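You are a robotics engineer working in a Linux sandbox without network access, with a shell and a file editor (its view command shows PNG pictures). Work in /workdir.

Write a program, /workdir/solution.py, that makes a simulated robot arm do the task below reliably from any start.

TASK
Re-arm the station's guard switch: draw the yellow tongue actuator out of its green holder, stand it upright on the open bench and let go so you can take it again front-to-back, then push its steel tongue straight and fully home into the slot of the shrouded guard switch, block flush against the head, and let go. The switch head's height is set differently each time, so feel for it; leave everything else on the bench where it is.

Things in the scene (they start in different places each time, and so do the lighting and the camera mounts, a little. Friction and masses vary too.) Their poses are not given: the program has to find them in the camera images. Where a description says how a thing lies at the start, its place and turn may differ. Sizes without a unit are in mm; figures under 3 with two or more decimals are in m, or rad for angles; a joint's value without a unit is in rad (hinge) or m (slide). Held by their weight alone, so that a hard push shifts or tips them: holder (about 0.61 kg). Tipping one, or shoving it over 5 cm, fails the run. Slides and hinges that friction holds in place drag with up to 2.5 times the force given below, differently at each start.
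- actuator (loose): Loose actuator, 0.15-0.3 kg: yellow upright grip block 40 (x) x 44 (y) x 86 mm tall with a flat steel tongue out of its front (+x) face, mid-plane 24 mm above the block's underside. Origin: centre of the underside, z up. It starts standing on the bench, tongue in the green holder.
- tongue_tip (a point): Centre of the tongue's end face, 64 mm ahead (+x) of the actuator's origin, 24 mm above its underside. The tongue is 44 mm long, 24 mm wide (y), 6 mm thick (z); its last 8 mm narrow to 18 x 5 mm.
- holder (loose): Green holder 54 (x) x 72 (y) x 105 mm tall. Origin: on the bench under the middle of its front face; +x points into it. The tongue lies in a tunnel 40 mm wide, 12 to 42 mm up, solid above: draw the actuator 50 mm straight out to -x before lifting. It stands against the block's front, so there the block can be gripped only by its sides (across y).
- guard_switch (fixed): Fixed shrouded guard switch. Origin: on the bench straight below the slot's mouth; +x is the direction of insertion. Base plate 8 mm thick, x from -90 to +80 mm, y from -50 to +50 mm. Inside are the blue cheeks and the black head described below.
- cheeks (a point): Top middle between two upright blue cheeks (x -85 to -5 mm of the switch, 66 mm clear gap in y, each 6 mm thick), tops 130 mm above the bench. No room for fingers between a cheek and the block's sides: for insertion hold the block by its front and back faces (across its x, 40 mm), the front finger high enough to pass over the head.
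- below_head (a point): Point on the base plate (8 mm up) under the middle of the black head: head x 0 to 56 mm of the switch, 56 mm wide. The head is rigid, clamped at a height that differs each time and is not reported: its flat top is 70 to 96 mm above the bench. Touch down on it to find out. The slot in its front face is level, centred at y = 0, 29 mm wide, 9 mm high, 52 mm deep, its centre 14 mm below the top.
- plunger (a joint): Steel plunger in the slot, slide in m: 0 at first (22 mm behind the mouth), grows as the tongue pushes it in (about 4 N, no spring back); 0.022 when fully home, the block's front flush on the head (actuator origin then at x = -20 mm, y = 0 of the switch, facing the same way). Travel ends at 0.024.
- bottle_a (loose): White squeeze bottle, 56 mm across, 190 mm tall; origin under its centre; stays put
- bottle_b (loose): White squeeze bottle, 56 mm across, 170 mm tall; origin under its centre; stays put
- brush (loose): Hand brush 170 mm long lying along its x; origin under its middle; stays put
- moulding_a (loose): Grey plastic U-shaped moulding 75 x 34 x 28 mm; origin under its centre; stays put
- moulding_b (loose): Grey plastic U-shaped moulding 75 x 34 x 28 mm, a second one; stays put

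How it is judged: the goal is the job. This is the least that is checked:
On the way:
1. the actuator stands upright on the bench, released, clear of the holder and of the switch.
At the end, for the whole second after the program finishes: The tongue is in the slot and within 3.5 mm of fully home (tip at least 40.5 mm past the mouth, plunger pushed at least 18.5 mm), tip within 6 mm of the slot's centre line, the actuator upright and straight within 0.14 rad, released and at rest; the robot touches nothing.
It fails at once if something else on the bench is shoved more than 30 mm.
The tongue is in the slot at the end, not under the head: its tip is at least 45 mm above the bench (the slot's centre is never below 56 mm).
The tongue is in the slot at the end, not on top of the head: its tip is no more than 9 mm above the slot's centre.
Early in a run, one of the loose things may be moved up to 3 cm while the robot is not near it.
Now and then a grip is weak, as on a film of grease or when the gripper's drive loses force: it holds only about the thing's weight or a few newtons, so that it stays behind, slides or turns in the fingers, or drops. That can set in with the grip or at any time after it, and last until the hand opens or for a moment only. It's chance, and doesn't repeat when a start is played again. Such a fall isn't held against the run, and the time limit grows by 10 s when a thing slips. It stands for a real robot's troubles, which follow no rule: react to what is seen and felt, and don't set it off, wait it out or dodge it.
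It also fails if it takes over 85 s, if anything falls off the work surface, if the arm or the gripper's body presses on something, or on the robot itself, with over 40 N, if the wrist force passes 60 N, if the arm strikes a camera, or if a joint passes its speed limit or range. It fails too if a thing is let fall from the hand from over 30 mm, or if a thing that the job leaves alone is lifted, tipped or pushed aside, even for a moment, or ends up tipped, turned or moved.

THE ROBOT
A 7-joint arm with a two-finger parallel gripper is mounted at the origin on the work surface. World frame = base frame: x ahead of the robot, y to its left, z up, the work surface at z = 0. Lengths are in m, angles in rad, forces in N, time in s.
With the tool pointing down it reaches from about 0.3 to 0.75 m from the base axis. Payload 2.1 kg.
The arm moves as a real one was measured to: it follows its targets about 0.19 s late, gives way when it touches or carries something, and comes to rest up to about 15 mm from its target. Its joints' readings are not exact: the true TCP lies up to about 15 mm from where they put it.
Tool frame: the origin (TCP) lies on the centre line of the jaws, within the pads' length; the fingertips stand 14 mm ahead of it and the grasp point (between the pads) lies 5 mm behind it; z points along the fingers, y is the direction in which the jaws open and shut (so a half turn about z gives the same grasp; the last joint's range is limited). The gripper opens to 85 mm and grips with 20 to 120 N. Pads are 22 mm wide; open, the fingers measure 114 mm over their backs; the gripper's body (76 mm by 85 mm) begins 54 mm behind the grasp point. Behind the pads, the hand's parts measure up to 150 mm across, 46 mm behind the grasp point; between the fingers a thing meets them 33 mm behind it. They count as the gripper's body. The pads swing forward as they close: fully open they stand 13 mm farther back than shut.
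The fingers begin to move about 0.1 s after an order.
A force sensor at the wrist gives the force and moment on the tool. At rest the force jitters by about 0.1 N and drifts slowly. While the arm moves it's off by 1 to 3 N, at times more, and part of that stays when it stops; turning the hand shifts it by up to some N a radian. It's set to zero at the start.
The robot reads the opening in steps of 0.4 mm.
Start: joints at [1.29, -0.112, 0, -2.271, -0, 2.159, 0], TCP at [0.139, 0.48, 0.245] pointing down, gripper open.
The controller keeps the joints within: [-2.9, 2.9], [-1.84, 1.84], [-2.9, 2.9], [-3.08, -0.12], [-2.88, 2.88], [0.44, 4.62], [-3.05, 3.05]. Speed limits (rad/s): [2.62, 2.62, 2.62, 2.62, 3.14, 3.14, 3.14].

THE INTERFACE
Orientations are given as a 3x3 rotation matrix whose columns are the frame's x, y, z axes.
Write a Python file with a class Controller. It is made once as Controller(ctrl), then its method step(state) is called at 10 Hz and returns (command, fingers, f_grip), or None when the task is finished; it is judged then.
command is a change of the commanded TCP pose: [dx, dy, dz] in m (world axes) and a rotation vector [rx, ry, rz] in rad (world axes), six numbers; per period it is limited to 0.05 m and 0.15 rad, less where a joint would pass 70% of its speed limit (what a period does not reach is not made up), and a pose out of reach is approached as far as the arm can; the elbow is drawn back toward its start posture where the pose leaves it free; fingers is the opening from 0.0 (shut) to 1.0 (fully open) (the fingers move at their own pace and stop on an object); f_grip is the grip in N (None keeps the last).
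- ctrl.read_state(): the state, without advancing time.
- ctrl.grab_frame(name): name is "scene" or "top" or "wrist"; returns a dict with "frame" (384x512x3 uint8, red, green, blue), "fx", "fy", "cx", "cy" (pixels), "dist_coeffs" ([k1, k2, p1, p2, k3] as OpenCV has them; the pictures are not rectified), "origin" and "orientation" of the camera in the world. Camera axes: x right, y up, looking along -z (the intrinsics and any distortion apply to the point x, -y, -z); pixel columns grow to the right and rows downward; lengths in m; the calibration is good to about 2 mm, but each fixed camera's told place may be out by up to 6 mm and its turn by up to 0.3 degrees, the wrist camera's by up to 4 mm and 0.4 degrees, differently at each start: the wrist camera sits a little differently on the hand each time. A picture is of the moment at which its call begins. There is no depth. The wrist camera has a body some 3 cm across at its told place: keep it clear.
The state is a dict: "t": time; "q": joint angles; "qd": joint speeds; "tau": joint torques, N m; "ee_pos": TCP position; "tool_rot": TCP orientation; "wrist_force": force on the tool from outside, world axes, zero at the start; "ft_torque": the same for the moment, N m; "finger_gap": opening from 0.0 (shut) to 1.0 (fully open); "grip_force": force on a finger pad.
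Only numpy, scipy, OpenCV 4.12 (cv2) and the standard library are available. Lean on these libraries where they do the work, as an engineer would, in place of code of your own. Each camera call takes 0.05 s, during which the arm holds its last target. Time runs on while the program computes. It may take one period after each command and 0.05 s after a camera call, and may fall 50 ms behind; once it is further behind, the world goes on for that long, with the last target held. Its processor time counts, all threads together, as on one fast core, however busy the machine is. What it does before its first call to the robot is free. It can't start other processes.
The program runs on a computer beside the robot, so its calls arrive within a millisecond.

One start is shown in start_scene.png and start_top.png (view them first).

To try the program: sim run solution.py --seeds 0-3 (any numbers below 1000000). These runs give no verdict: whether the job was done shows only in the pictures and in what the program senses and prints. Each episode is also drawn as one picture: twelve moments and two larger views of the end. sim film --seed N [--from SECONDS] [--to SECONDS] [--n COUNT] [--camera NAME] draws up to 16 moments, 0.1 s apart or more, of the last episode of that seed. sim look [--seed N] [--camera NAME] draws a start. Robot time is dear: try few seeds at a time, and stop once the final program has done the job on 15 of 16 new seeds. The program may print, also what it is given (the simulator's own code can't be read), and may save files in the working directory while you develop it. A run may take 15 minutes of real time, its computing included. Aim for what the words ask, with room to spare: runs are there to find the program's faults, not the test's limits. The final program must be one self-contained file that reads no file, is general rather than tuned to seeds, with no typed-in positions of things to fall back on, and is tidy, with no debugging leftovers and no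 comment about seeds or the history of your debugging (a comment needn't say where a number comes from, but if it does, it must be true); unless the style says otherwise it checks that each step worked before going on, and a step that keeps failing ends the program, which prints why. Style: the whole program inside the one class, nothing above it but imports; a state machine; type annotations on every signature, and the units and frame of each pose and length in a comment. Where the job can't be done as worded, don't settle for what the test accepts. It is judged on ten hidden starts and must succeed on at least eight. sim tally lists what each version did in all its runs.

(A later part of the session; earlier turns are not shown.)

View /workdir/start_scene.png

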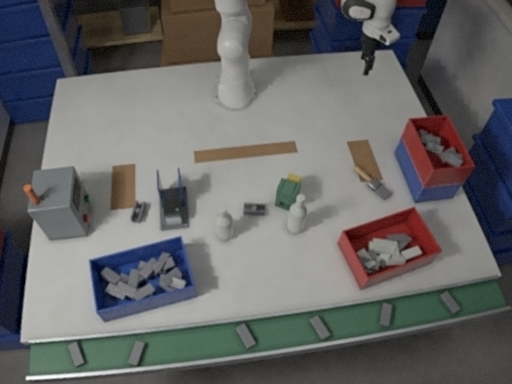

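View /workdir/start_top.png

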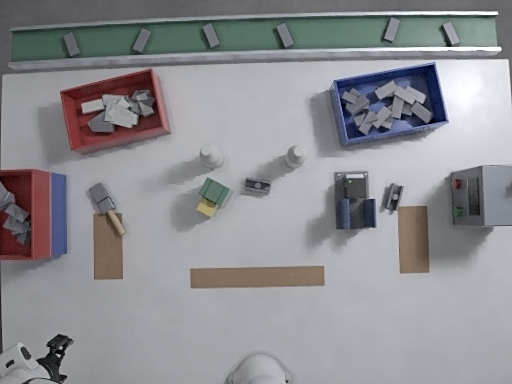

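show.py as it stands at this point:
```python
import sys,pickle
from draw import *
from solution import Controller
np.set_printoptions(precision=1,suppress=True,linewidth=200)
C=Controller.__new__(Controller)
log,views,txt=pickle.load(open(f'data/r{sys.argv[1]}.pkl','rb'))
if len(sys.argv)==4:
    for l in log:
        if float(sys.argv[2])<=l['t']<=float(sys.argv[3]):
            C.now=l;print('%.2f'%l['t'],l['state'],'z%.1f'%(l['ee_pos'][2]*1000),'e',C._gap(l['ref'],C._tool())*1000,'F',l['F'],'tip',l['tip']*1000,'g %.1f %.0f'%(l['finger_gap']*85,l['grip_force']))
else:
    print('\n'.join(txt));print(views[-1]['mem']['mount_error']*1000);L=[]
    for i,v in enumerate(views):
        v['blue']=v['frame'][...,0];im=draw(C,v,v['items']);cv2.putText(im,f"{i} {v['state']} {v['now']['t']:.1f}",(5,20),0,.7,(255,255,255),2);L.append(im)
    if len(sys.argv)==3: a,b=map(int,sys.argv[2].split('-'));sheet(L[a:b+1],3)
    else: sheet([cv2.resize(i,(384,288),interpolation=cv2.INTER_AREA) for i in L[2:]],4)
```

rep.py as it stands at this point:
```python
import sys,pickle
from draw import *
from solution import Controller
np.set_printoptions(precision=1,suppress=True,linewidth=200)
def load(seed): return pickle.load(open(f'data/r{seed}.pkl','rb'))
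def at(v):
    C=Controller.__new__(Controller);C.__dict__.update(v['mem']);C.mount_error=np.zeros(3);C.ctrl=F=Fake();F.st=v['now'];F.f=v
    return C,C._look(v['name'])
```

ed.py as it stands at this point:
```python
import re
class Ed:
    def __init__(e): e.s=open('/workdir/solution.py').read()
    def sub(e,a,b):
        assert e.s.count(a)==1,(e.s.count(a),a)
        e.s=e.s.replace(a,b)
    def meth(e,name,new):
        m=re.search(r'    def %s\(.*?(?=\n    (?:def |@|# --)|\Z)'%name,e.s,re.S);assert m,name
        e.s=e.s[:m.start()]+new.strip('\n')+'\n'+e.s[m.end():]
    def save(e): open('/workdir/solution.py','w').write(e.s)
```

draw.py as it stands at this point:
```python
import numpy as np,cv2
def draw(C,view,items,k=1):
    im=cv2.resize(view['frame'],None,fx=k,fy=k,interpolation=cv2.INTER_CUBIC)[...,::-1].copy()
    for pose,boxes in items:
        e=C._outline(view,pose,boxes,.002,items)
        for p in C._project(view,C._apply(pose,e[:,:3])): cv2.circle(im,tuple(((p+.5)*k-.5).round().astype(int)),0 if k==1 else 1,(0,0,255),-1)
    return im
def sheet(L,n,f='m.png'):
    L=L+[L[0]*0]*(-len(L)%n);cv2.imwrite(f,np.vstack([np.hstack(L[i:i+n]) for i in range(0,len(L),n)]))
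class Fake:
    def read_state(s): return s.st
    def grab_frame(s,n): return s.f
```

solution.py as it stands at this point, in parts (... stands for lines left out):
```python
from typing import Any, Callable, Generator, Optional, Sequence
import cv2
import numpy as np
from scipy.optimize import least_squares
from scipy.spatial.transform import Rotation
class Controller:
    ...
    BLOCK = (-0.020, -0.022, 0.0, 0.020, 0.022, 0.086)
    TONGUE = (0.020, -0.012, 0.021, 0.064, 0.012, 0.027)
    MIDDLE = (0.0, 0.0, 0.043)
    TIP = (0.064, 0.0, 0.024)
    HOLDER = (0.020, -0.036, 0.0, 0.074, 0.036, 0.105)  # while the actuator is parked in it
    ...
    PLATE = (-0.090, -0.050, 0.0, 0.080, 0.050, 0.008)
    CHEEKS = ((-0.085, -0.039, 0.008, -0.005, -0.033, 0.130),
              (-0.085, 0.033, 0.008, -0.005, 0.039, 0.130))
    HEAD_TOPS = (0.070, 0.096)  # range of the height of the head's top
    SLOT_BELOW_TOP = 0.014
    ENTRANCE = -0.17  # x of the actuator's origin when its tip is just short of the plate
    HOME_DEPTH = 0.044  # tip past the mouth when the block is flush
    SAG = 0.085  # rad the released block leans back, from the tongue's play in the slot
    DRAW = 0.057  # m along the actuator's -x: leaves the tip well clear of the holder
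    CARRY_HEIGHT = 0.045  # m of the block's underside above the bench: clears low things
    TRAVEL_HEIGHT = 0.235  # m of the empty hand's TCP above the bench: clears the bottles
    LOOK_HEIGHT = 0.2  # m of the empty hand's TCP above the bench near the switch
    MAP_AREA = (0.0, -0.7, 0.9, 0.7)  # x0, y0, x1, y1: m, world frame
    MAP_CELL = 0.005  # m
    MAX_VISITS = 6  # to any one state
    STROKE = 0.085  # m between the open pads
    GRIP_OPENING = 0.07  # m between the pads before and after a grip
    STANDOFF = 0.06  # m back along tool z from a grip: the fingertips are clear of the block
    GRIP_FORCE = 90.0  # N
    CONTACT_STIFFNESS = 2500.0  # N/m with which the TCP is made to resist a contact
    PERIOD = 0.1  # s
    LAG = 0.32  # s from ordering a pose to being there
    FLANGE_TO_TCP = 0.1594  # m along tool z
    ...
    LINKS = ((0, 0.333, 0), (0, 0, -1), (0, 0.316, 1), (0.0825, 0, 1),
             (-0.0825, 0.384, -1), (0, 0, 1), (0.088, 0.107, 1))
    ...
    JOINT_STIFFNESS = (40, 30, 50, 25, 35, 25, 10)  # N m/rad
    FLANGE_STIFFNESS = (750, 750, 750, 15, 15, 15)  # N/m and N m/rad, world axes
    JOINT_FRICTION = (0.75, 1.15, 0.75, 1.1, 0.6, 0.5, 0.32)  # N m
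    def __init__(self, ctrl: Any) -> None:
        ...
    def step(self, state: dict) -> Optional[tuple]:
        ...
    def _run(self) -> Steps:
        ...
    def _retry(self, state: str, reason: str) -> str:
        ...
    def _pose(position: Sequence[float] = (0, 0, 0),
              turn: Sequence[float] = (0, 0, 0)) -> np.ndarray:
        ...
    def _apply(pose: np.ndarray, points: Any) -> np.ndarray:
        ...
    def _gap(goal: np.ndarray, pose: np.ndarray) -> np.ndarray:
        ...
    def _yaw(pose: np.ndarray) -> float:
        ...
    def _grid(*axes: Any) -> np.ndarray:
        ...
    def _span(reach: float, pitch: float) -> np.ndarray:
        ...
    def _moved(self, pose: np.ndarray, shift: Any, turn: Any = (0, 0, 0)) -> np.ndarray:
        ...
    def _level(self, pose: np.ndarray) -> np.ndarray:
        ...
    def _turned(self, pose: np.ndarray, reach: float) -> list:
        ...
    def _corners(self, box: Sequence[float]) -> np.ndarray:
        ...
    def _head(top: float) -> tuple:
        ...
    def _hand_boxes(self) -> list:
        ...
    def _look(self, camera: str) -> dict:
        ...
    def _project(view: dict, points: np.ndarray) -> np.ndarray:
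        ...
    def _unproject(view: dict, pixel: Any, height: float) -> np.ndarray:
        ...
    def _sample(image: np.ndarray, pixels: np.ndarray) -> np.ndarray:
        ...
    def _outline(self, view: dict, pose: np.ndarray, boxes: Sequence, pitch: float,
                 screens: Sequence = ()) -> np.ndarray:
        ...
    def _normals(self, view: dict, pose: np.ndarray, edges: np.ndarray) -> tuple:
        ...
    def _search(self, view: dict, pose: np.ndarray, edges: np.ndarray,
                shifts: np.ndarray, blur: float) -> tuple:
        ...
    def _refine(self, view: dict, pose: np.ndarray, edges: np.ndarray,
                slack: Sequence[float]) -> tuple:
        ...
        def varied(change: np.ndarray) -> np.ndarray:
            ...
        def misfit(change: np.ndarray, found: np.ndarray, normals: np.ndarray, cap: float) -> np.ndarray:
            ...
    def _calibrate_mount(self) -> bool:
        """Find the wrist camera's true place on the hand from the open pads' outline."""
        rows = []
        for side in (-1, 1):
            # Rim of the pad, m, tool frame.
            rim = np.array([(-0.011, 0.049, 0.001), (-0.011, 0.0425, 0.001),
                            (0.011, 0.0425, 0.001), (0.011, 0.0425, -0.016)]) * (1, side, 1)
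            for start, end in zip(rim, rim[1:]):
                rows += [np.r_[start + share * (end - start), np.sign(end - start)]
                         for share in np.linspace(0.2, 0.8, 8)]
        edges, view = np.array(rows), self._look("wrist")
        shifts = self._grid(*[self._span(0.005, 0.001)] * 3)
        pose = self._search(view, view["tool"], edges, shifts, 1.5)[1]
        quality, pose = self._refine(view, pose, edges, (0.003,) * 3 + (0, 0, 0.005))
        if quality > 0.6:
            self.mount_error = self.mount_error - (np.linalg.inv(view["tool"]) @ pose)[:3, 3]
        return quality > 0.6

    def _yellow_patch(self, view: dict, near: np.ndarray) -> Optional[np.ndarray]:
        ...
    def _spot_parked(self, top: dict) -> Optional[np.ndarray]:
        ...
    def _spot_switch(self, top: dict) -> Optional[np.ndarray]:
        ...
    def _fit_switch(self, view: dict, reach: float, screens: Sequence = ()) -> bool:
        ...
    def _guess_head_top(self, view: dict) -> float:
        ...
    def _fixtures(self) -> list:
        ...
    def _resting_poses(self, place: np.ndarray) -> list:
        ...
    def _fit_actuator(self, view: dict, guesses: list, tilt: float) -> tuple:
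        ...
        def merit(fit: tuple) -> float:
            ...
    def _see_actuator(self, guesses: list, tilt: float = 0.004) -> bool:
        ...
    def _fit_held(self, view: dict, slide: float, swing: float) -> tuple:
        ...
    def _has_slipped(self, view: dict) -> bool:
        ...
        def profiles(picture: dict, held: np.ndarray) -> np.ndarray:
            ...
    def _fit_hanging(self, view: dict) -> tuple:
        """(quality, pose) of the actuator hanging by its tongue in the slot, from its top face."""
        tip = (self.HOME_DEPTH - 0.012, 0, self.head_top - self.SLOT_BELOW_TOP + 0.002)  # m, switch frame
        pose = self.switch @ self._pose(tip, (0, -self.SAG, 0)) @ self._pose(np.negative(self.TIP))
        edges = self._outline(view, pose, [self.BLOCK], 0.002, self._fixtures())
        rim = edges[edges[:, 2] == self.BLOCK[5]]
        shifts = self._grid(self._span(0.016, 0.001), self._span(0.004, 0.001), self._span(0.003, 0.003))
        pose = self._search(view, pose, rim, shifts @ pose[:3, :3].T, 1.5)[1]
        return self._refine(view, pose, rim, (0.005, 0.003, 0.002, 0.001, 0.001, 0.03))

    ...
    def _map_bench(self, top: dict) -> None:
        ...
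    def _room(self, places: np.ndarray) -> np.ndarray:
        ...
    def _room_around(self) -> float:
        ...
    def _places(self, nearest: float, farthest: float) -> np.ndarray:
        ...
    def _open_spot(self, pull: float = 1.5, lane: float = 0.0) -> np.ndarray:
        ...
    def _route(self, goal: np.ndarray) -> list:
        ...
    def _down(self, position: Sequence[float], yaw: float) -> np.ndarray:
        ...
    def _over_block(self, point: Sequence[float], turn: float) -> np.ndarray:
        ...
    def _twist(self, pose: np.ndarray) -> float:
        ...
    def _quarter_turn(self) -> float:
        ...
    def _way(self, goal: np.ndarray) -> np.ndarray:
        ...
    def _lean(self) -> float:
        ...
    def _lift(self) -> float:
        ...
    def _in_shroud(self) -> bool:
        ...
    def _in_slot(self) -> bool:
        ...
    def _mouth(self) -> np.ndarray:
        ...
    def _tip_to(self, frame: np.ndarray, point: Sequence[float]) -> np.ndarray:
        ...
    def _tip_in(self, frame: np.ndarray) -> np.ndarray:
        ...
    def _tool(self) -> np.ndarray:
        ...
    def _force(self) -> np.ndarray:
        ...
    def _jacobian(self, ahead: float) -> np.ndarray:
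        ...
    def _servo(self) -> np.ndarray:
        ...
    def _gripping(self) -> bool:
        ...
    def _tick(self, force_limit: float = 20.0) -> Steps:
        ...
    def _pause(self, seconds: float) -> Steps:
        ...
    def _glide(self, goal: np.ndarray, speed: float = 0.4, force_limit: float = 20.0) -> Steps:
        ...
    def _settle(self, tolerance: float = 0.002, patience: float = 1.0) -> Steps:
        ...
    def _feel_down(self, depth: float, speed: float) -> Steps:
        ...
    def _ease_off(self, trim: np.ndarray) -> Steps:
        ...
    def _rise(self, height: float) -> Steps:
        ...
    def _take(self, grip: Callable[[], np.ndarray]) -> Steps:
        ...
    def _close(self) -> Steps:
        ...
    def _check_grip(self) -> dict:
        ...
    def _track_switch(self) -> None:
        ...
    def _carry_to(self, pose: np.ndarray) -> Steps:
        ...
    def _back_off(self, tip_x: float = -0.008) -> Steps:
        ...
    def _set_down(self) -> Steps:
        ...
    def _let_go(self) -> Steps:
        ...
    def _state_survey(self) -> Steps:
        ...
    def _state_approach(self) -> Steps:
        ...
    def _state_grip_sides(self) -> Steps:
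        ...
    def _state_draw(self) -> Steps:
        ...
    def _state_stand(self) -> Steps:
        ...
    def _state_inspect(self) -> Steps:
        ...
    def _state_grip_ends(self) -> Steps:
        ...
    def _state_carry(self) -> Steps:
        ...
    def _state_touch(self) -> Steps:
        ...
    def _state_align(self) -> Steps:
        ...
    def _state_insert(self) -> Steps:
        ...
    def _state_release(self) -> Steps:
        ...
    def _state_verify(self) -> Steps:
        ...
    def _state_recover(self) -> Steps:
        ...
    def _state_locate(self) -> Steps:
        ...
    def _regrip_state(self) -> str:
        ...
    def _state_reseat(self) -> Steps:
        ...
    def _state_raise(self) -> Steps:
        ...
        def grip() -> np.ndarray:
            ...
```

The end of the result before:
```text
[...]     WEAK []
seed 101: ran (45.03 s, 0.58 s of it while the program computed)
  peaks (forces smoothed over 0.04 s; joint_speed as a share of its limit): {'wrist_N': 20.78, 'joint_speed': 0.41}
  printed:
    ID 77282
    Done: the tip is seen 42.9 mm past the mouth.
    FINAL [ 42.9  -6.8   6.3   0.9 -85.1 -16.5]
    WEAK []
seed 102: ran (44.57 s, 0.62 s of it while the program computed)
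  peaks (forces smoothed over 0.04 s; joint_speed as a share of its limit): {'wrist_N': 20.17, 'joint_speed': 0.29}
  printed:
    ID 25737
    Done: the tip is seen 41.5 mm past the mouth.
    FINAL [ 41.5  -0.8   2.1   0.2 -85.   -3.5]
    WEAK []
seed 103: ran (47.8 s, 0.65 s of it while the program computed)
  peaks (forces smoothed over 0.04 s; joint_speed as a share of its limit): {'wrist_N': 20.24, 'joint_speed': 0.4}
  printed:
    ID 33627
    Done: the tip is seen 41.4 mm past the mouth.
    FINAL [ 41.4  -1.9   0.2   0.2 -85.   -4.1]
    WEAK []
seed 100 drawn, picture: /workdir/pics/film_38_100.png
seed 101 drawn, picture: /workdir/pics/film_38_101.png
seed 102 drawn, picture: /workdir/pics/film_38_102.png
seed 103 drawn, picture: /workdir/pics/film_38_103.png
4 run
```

```bash
cd /workdir; python3 show.py 101 | tail -14; python3 - <<'E'
from rep import *
L=[]
for s in(100,101,102,103,5,7):
    log,V,_=load(s);v=V[-1];C,w=at(v);L.append(draw(C,w,v['items'],2)[180:640,300:812])
    ins=[l for l in log if l['state']=='insert'];ent=[l for l in ins if -.002<l['tip'][0]<.018]
    print(s,'entry y,z',ent[1]['tip'][1:]*1000,'max F before plunger %.1f'%max(np.linalg.norm(l['F']) for l in ent),'depth %.1f'%(1000*max(l['tip'][0] for l in ins)),{st:round(float(max(np.linalg.norm(l['F'][:2]) for l in log if l['state']==st)),1) for st in('grip_sides','draw','grip_ends','carry','touch','align','release')})
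sheet(L,3)
E
```

View /workdir/m.png

```text
25.1 == carry
27.5 == touch
29.0 sw 13 True 0.95 [ 570.3  279.4   75.2    7.5  -16.1 -147.5] 87.0 [-48.4   4.2 104.5]
30.9 sw 14 True 0.95 [ 571.2  281.9   75.     7.3  -18.6 -151.9] 87.0 [ 14.9  -0.8 103.8]
32.5 head_top 86.09
32.5 == align
35.1 sw 16 True 0.93 [ 570.9  280.9   75.     6.7  -19.2 -152. ] 86.09 [-11.5   0.2  -0.1]
36.1 sw 17 True 0.92 [ 570.9  281.3   75.1    6.4  -18.2 -149.7] 86.09 [-4.2  0.3 -0.2]
36.1 == insert
40.5 == release
43.5 == verify
43.6 sw 18 True 0.94 [ 571.7  282.7   76.     0.8  -22.9 -152.3] 86.09 
43.6 hang 0.71
[-2.9 -0.5  2.7]
100 entry y,z [-0.2  0.1] max F before plunger 1.0 depth 44.8 {'grip_sides': 2.3, 'draw': 1.8, 'grip_ends': 2.3, 'carry': 2.1, 'touch': 1.1, 'align': 1.7, 'release': 4.0}
101 entry y,z [0.5 0.2] max F before plunger 1.0 depth 45.0 {'grip_sides': 1.3, 'draw': 1.2, 'grip_ends': 2.0, 'carry': 1.6, 'touch': 1.3, 'align': 0.9, 'release': 3.0}
102 entry y,z [-1.   0.2] max F before plunger 0.9 depth 44.6 {'grip_sides': 1.2, 'draw': 1.4, 'grip_ends': 2.1, 'carry': 1.8, 'touch': 1.2, 'align': 2.7, 'release': 3.9}
103 entry y,z [-0.1  0.1] max F before plunger 0.7 depth 44.7 {'grip_sides': 1.8, 'draw': 0.9, 'grip_ends': 2.1, 'carry': 1.5, 'touch': 1.2, 'align': 1.0, 'release': 2.2}
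5 entry y,z [ 0.3 -0.2] max F before plunger 0.6 depth 44.8 {'grip_sides': 1.4, 'draw': 2.0, 'grip_ends': 3.1, 'carry': 1.7, 'touch': 1.6, 'align': 1.4, 'release': 2.0}
7 entry y,z [-0.3  0.3] max F before plunger 0.9 depth 44.7 {'grip_sides': 1.9, 'draw': 1.7, 'grip_ends': 2.4, 'carry': 2.0, 'touch': 1.5, 'align': 2.0, 'release': 3.9}
```

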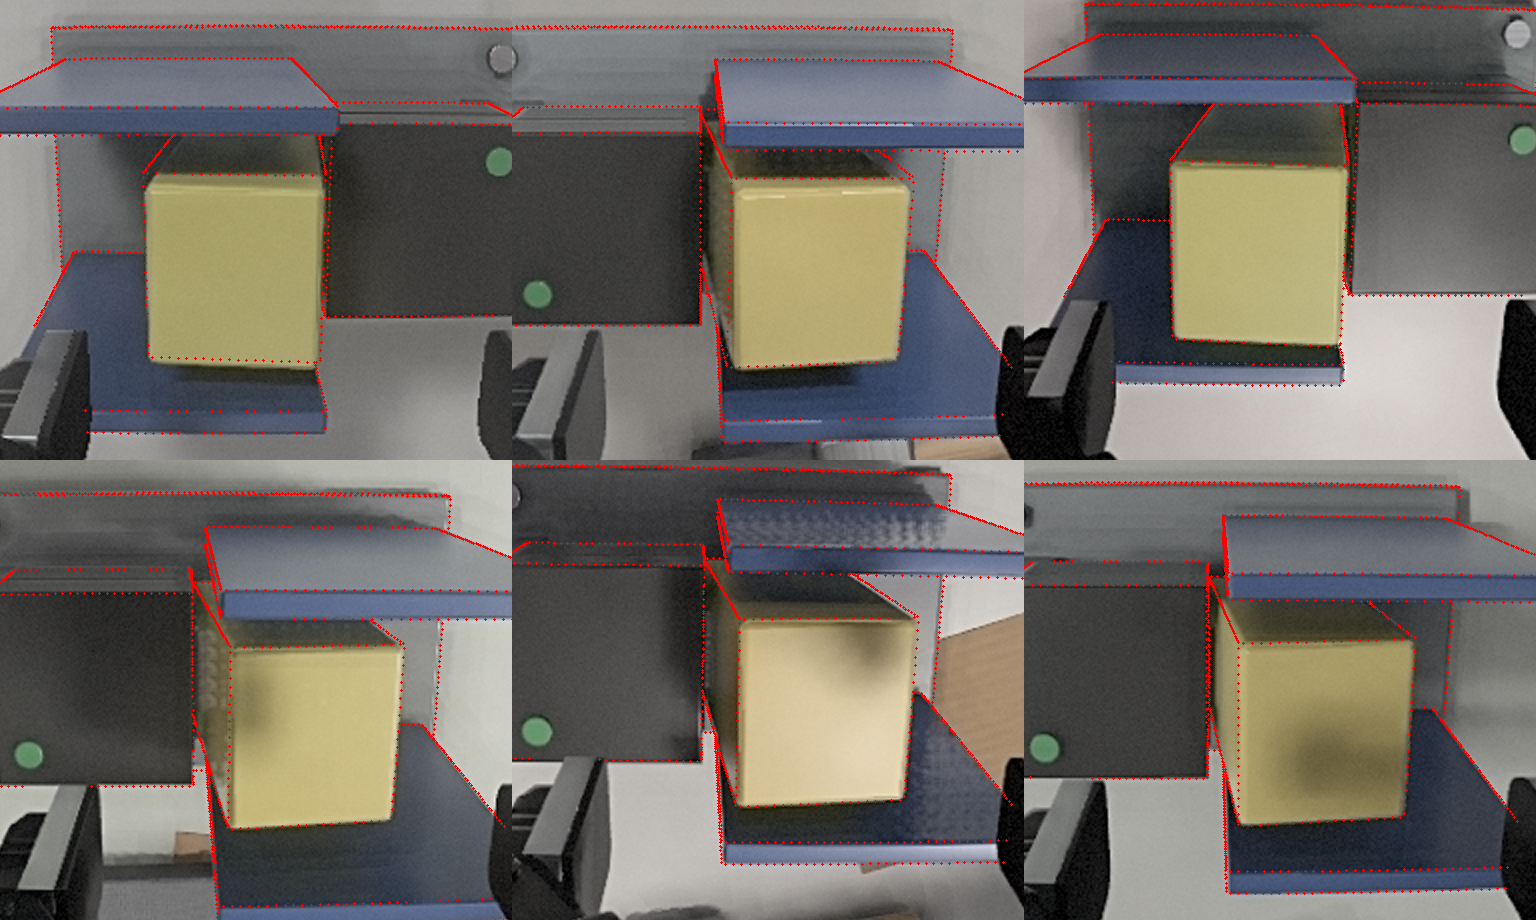

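```bash
cd /workdir; python3 - <<'E'
from ed import *
e=Ed()
e.sub('''        rim = edges[edges[:, 2] == self.BLOCK[5]]
''','''        # The edge nearest the camera is left out: the side below it mirrors a cheek's edge.
        near_side = np.copysign(self.BLOCK[4], self._apply(np.linalg.inv(pose), view["origin"])[1])
        rim = edges[(edges[:, 2] == self.BLOCK[5]) & (edges[:, 1] != near_side)]
''')
e.sub("self._span(0.004, 0.001), self._span(0.003, 0.003))","self._span(0.004, 0.001), [0])")
e.sub("(0.005, 0.003, 0.002, 0.001, 0.001, 0.03)","(0.005, 0.003, 0.0005, 0.001, 0.001, 0.03)")
e.sub('''        if quality > 0.6:
            self.mount_error''','''        if quality > 0.45:
            self.mount_error''')
e.sub("        return quality > 0.6\n","        return quality > 0.45\n")
e.save()
E
python3 - <<'E'
from rep import *
for s in(0,1,2,3,4,5,6,7,9,10,100,101,102,103):
    for v in load(s)[1]:
        if v['state']=='verify':
            C,w=at(v);C._fit_switch(w,.009,[(C.actuator,[C.BLOCK])]);q,p=C._fit_hanging(w);print(s,'%.2f'%q,C._apply(np.linalg.inv(C.switch)@p,C.TIP)[:2]*1000,end=' | ')
E
echo; sim run solution.py --seeds 200-203
```

```text
0 1.00 [41.9 -2.2] | 1 0.95 [42.  -2.7] | 1 0.95 [41.6 -0. ] | 2 1.00 [41.6 -2. ] | 3 0.94 [41.5 -2.1] | 4 0.98 [42.1 -1.4] | 5 0.97 [41.5 -1.5] | 6 1.00 [41.5 -0.5] | 7 0.92 [41.8 -1.8] | 9 0.97 [41.7  0.6] | 10 0.97 [39.   2.2] | 10 0.94 [41.7 -2.1] | 100 0.92 [41.8 -0.4] | 101 0.94 [42.  -3.4] | 102 0.98 [41.5  0. ] | 103 0.91 [42.1 -3.5] | 
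seed 200: ran (42.97 s, 0.52 s of it while the program computed)
  peaks (forces smoothed over 0.04 s; joint_speed as a share of its limit): {'wrist_N': 20.93, 'joint_speed': 0.38}
  printed:
    Done: the tip is seen 41.7 mm past the mouth.
seed 201: ran (45.29 s, 0.54 s of it while the program computed)
  peaks (forces smoothed over 0.04 s; joint_speed as a share of its limit): {'wrist_N': 20.28, 'joint_speed': 0.39}
  printed:
    Done: the tip is seen 41.7 mm past the mouth.
seed 202: ran (44.63 s, 0.58 s of it while the program computed)
  peaks (forces smoothed over 0.04 s; joint_speed as a share of its limit): {'wrist_N': 20.79, 'joint_speed': 0.41}
  printed:
    Done: the tip is seen 41.6 mm past the mouth.
seed 203: ran (44.15 s, 0.6 s of it while the program computed)
  peaks (forces smoothed over 0.04 s; joint_speed as a share of its limit): {'wrist_N': 21.73, 'joint_speed': 0.47}
  printed:
    Done: the tip is seen 41.7 mm past the mouth.
seed 200 drawn, picture: /workdir/pics/film_42_200.png
seed 201 drawn, picture: /workdir/pics/film_42_201.png
seed 202 drawn, picture: /workdir/pics/film_42_202.png
seed 203 drawn, picture: /workdir/pics/film_42_203.png
4 run
```

```bash
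cd /workdir; sim run solution.py --seeds 204-209
```

```text
seed 204: ran (45.46 s, 0.51 s of it while the program computed)
  peaks (forces smoothed over 0.04 s; joint_speed as a share of its limit): {'wrist_N': 21.15, 'joint_speed': 0.28}
  printed:
    Done: the tip is seen 41.6 mm past the mouth.
seed 205: ran (46.23 s, 0.68 s of it while the program computed)
  peaks (forces smoothed over 0.04 s; joint_speed as a share of its limit): {'wrist_N': 20.09, 'joint_speed': 0.33}
  printed:
    Done: the tip is seen 41.5 mm past the mouth.
seed 206: ran (45.18 s, 0.43 s of it while the program computed)
  peaks (forces smoothed over 0.04 s; joint_speed as a share of its limit): {'wrist_N': 21.8, 'joint_speed': 0.43}
  printed:
    Done: the tip is seen 41.8 mm past the mouth.
seed 207: ran (43.49 s, 0.54 s of it while the program computed)
  peaks (forces smoothed over 0.04 s; joint_speed as a share of its limit): {'wrist_N': 20.5, 'joint_speed': 0.29}
  printed:
    Done: the tip is seen 41.7 mm past the mouth.
seed 208: ran (45.13 s, 0.58 s of it while the program computed)
  peaks (forces smoothed over 0.04 s; joint_speed as a share of its limit): {'wrist_N': 20.26, 'joint_speed': 0.29}
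  printed:
    Done: the tip is seen 41.5 mm past the mouth.
seed 209: ran (46.92 s, 0.57 s of it while the program computed)
  peaks (forces smoothed over 0.04 s; joint_speed as a share of its limit): {'wrist_N': 19.69, 'joint_speed': 0.33}
  printed:
    Done: the tip is seen 41.7 mm past the mouth.
seed 204 drawn, picture: /workdir/pics/film_48_204.png
seed 205 drawn, picture: /workdir/pics/film_48_205.png
seed 206 drawn, picture: /workdir/pics/film_48_206.png
seed 207 drawn, picture: /workdir/pics/film_48_207.png
seed 208 drawn, picture: /workdir/pics/film_48_208.png
seed 209 drawn, picture: /workdir/pics/film_48_209.png
6 run
```

```bash
cd /workdir; sim run solution.py --seeds 210-215
```

```text
seed 210: ran (47.23 s, 0.48 s of it while the program computed)
  peaks (forces smoothed over 0.04 s; joint_speed as a share of its limit): {'wrist_N': 20.26, 'joint_speed': 0.36}
  printed:
    Done: the tip is seen 42.2 mm past the mouth.
seed 211: ran (47.06 s, 0.71 s of it while the program computed)
  peaks (forces smoothed over 0.04 s; joint_speed as a share of its limit): {'wrist_N': 20.48, 'joint_speed': 0.41}
  printed:
    Done: the tip is seen 41.7 mm past the mouth.
seed 212: ran (45.23 s, 0.68 s of it while the program computed)
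  peaks (forces smoothed over 0.04 s; joint_speed as a share of its limit): {'wrist_N': 21.22, 'joint_speed': 0.52}
  printed:
    Done: the tip is seen 41.6 mm past the mouth.
seed 213: ran (47.04 s, 0.29 s of it while the program computed)
  peaks (forces smoothed over 0.04 s; joint_speed as a share of its limit): {'wrist_N': 19.23, 'joint_speed': 0.42}
  printed:
    Done: the tip is seen 41.8 mm past the mouth.
seed 214: ran (44.66 s, 0.61 s of it while the program computed)
  peaks (forces smoothed over 0.04 s; joint_speed as a share of its limit): {'wrist_N': 20.32, 'joint_speed': 0.52}
  printed:
    Done: the tip is seen 42.4 mm past the mouth.
seed 215: ran (44.78 s, 0.42 s of it while the program computed)
  peaks (forces smoothed over 0.04 s; joint_speed as a share of its limit): {'wrist_N': 21.27, 'joint_speed': 0.32}
  printed:
    Done: the tip is seen 41.7 mm past the mouth.
seed 210 drawn, picture: /workdir/pics/film_54_210.png
seed 211 drawn, picture: /workdir/pics/film_54_211.png
seed 212 drawn, picture: /workdir/pics/film_54_212.png
seed 213 drawn, picture: /workdir/pics/film_54_213.png
seed 214 drawn, picture: /workdir/pics/film_54_214.png
seed 215 drawn, picture: /workdir/pics/film_54_215.png
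6 run
```

```bash
cd /workdir; for s in $(seq 200 215); do sim look --seed $s --camera top; done | awk '{print $2}' > fl.txt; python3 - <<'E'
import glob,ast
from draw import *
A=[];B=[]
for s,p in zip(range(200,216),open('fl.txt').read().split()):
    f=cv2.imread(glob.glob(f'pics/film_*_{s}.png')[0]);w=f[675:1125,:600];t=cv2.resize(f[675:1125,600:],(512,384),interpolation=cv2.INTER_AREA);st=cv2.imread(p)
    a=w[90:380,120:500].copy();g0,g1=(cv2.cvtColor(i,cv2.COLOR_BGR2GRAY).astype(float) for i in(st,t));g1*=np.median(g0)/np.median(g1)
    b=np.clip(np.dstack([g1,g1,g0]),0,255).astype(np.uint8)[60:310,60:450].copy()
    for i in(a,b): cv2.putText(i,str(s),(5,20),0,.7,(0,255,0),2)
    A.append(a);B.append(b)
sheet(A,4);sheet(B,4,'m2.png')
T=ast.parse(open('solution.py').read());print([type(n).__name__ for n in T.body])
print('unannotated',[n.name for n in ast.walk(T) if isinstance(n,ast.FunctionDef) and (n.returns is None or any(a.annotation is None and a.arg!='self' for a in n.args.args))])
src=open('solution.py').read()
print('unused',[n.name for n in T.body[-1].body if isinstance(n,ast.FunctionDef) and not n.name.startswith(('_state_','__','step')) and src.count('self.'+n.name+'(')==0],[n.targets[0].id for n in T.body[-1].body if isinstance(n,ast.Assign) and src.count(n.targets[0].id)<2])
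E
grep -niE 'seed|debug|dbg|open\(|pickle' solution.py; sim tally | tail -30
```

View /workdir/m.png

View /workdir/m2.png

```text
['ImportFrom', 'Import', 'Import', 'ImportFrom', 'ImportFrom', 'ClassDef']
unannotated []
unused [] []
versions 1-3: 16 runs
version 4, dev.py: 2 runs, on seeds 0-1; peak wrist force 9 N, highest fall 0 mm, largest shift of a thing to be left alone 0 mm
version 5, dev.py: 2 runs, on seeds 0-1; peak wrist force 21 N, highest fall 0 mm, largest shift of a thing to be left alone 0 mm
version 6, dev.py: 4 runs, on seeds 0-3; peak wrist force 24 N, highest fall 0 mm, largest shift of a thing to be left alone 0 mm
version 7, dev.py: 4 runs, on seeds 3-6; peak wrist force 21 N, highest fall 0 mm, largest shift of a thing to be left alone 0 mm
version 8, dev.py: 1 runs, on seeds 4; peak wrist force 21 N, highest fall 0 mm, largest shift of a thing to be left alone 0 mm
version 9, dev.py: 1 runs, on seeds 7; peak wrist force 21 N, highest fall 0 mm, largest shift of a thing to be left alone 0 mm
version 10, dev.py: 1 runs, on seeds 8; peak wrist force 22 N, highest fall 0 mm, largest shift of a thing to be left alone 0 mm
version 11, dev.py: 1 runs, on seeds 9; peak wrist force 8 N, highest fall 0 mm, largest shift of a thing to be left alone 0 mm
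version 12, dev.py: 1 runs, on seeds 9; peak wrist force 20 N, highest fall 0 mm, largest shift of a thing to be left alone 0 mm
version 13, dev.py: 1 runs, on seeds 10; peak wrist force 24 N, highest fall 0 mm, largest shift of a thing to be left alone 0 mm
version 14, dev.py: 4 runs, on seeds 100-103; peak wrist force 21 N, highest fall 0 mm, largest shift of a thing to be left alone 0 mm
version 15, solution.py as it stands: 16 runs, on seeds 200-215; peak wrist force 22 N, highest fall 0 mm, largest shift of a thing to be left alone 0 mm
```

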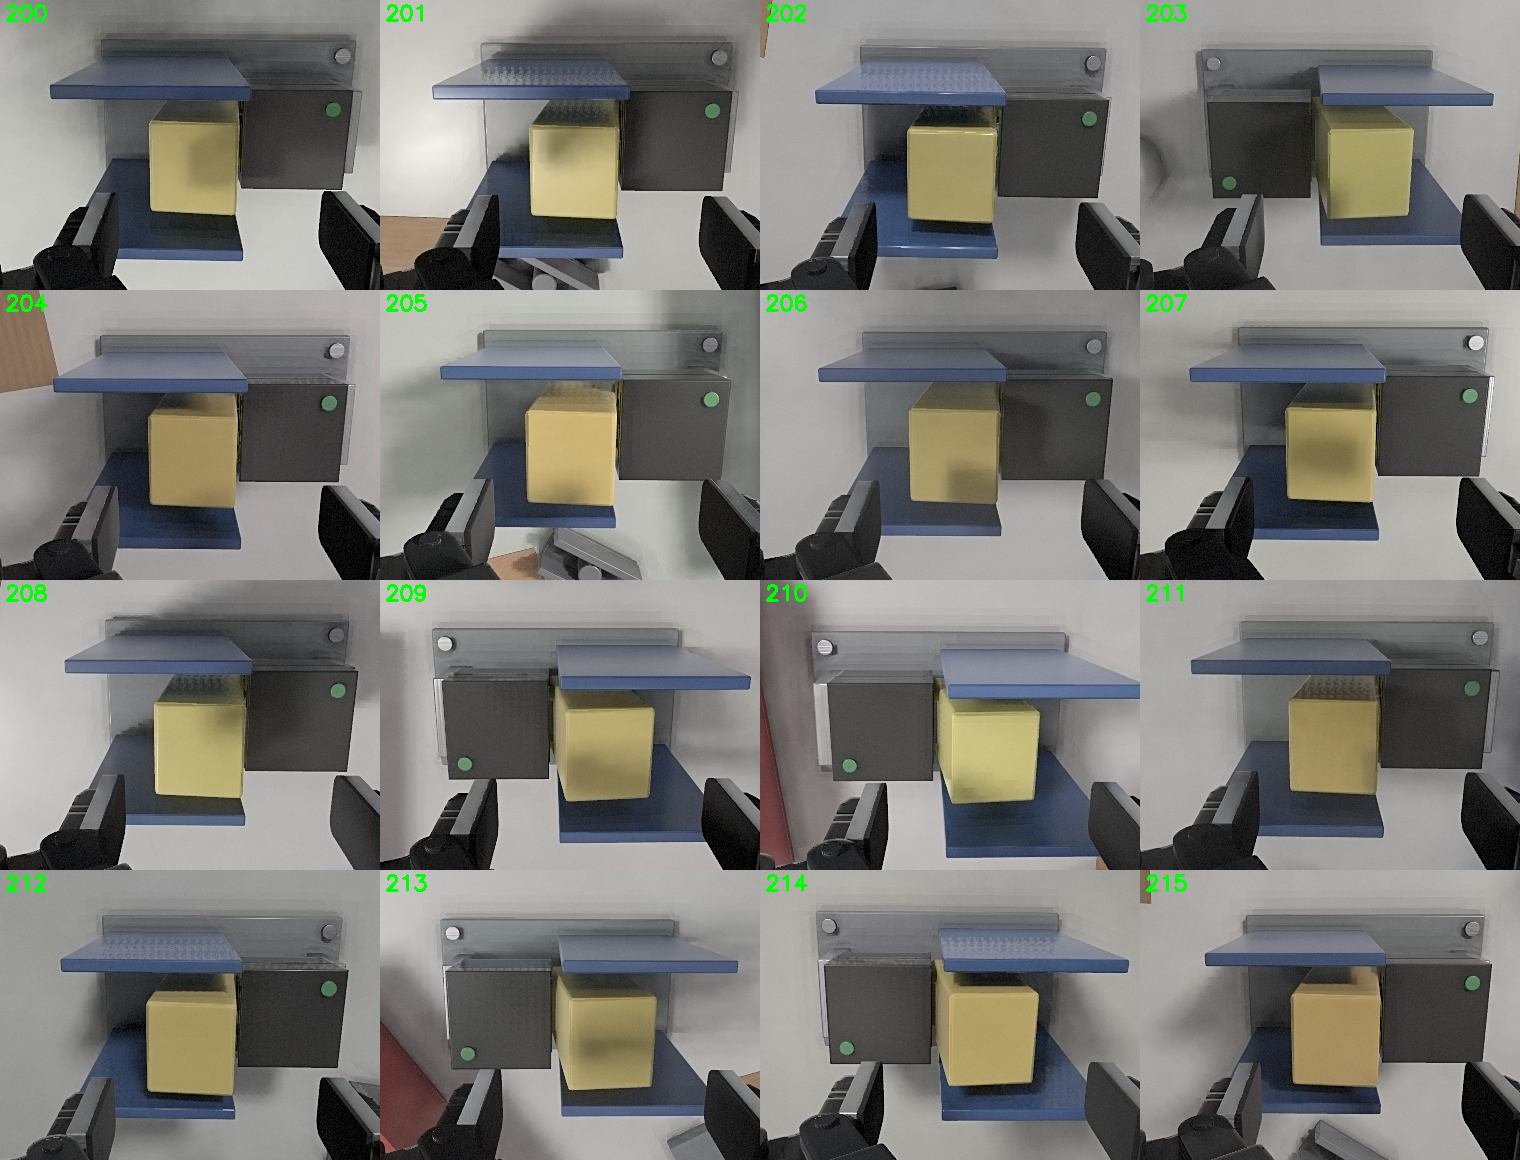

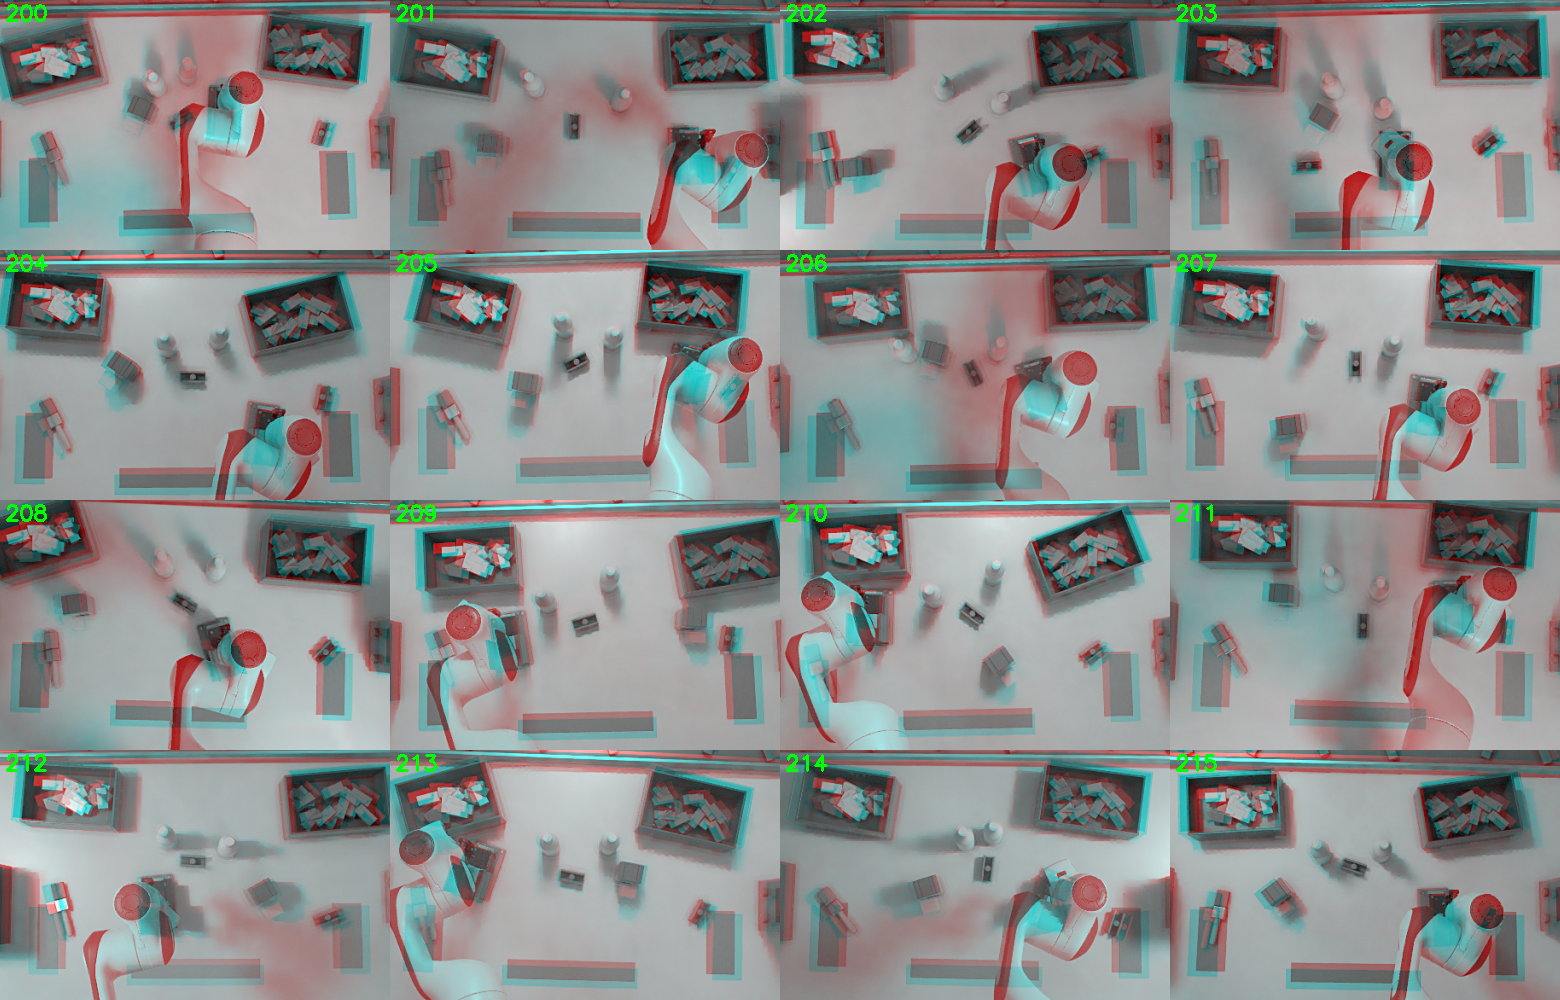

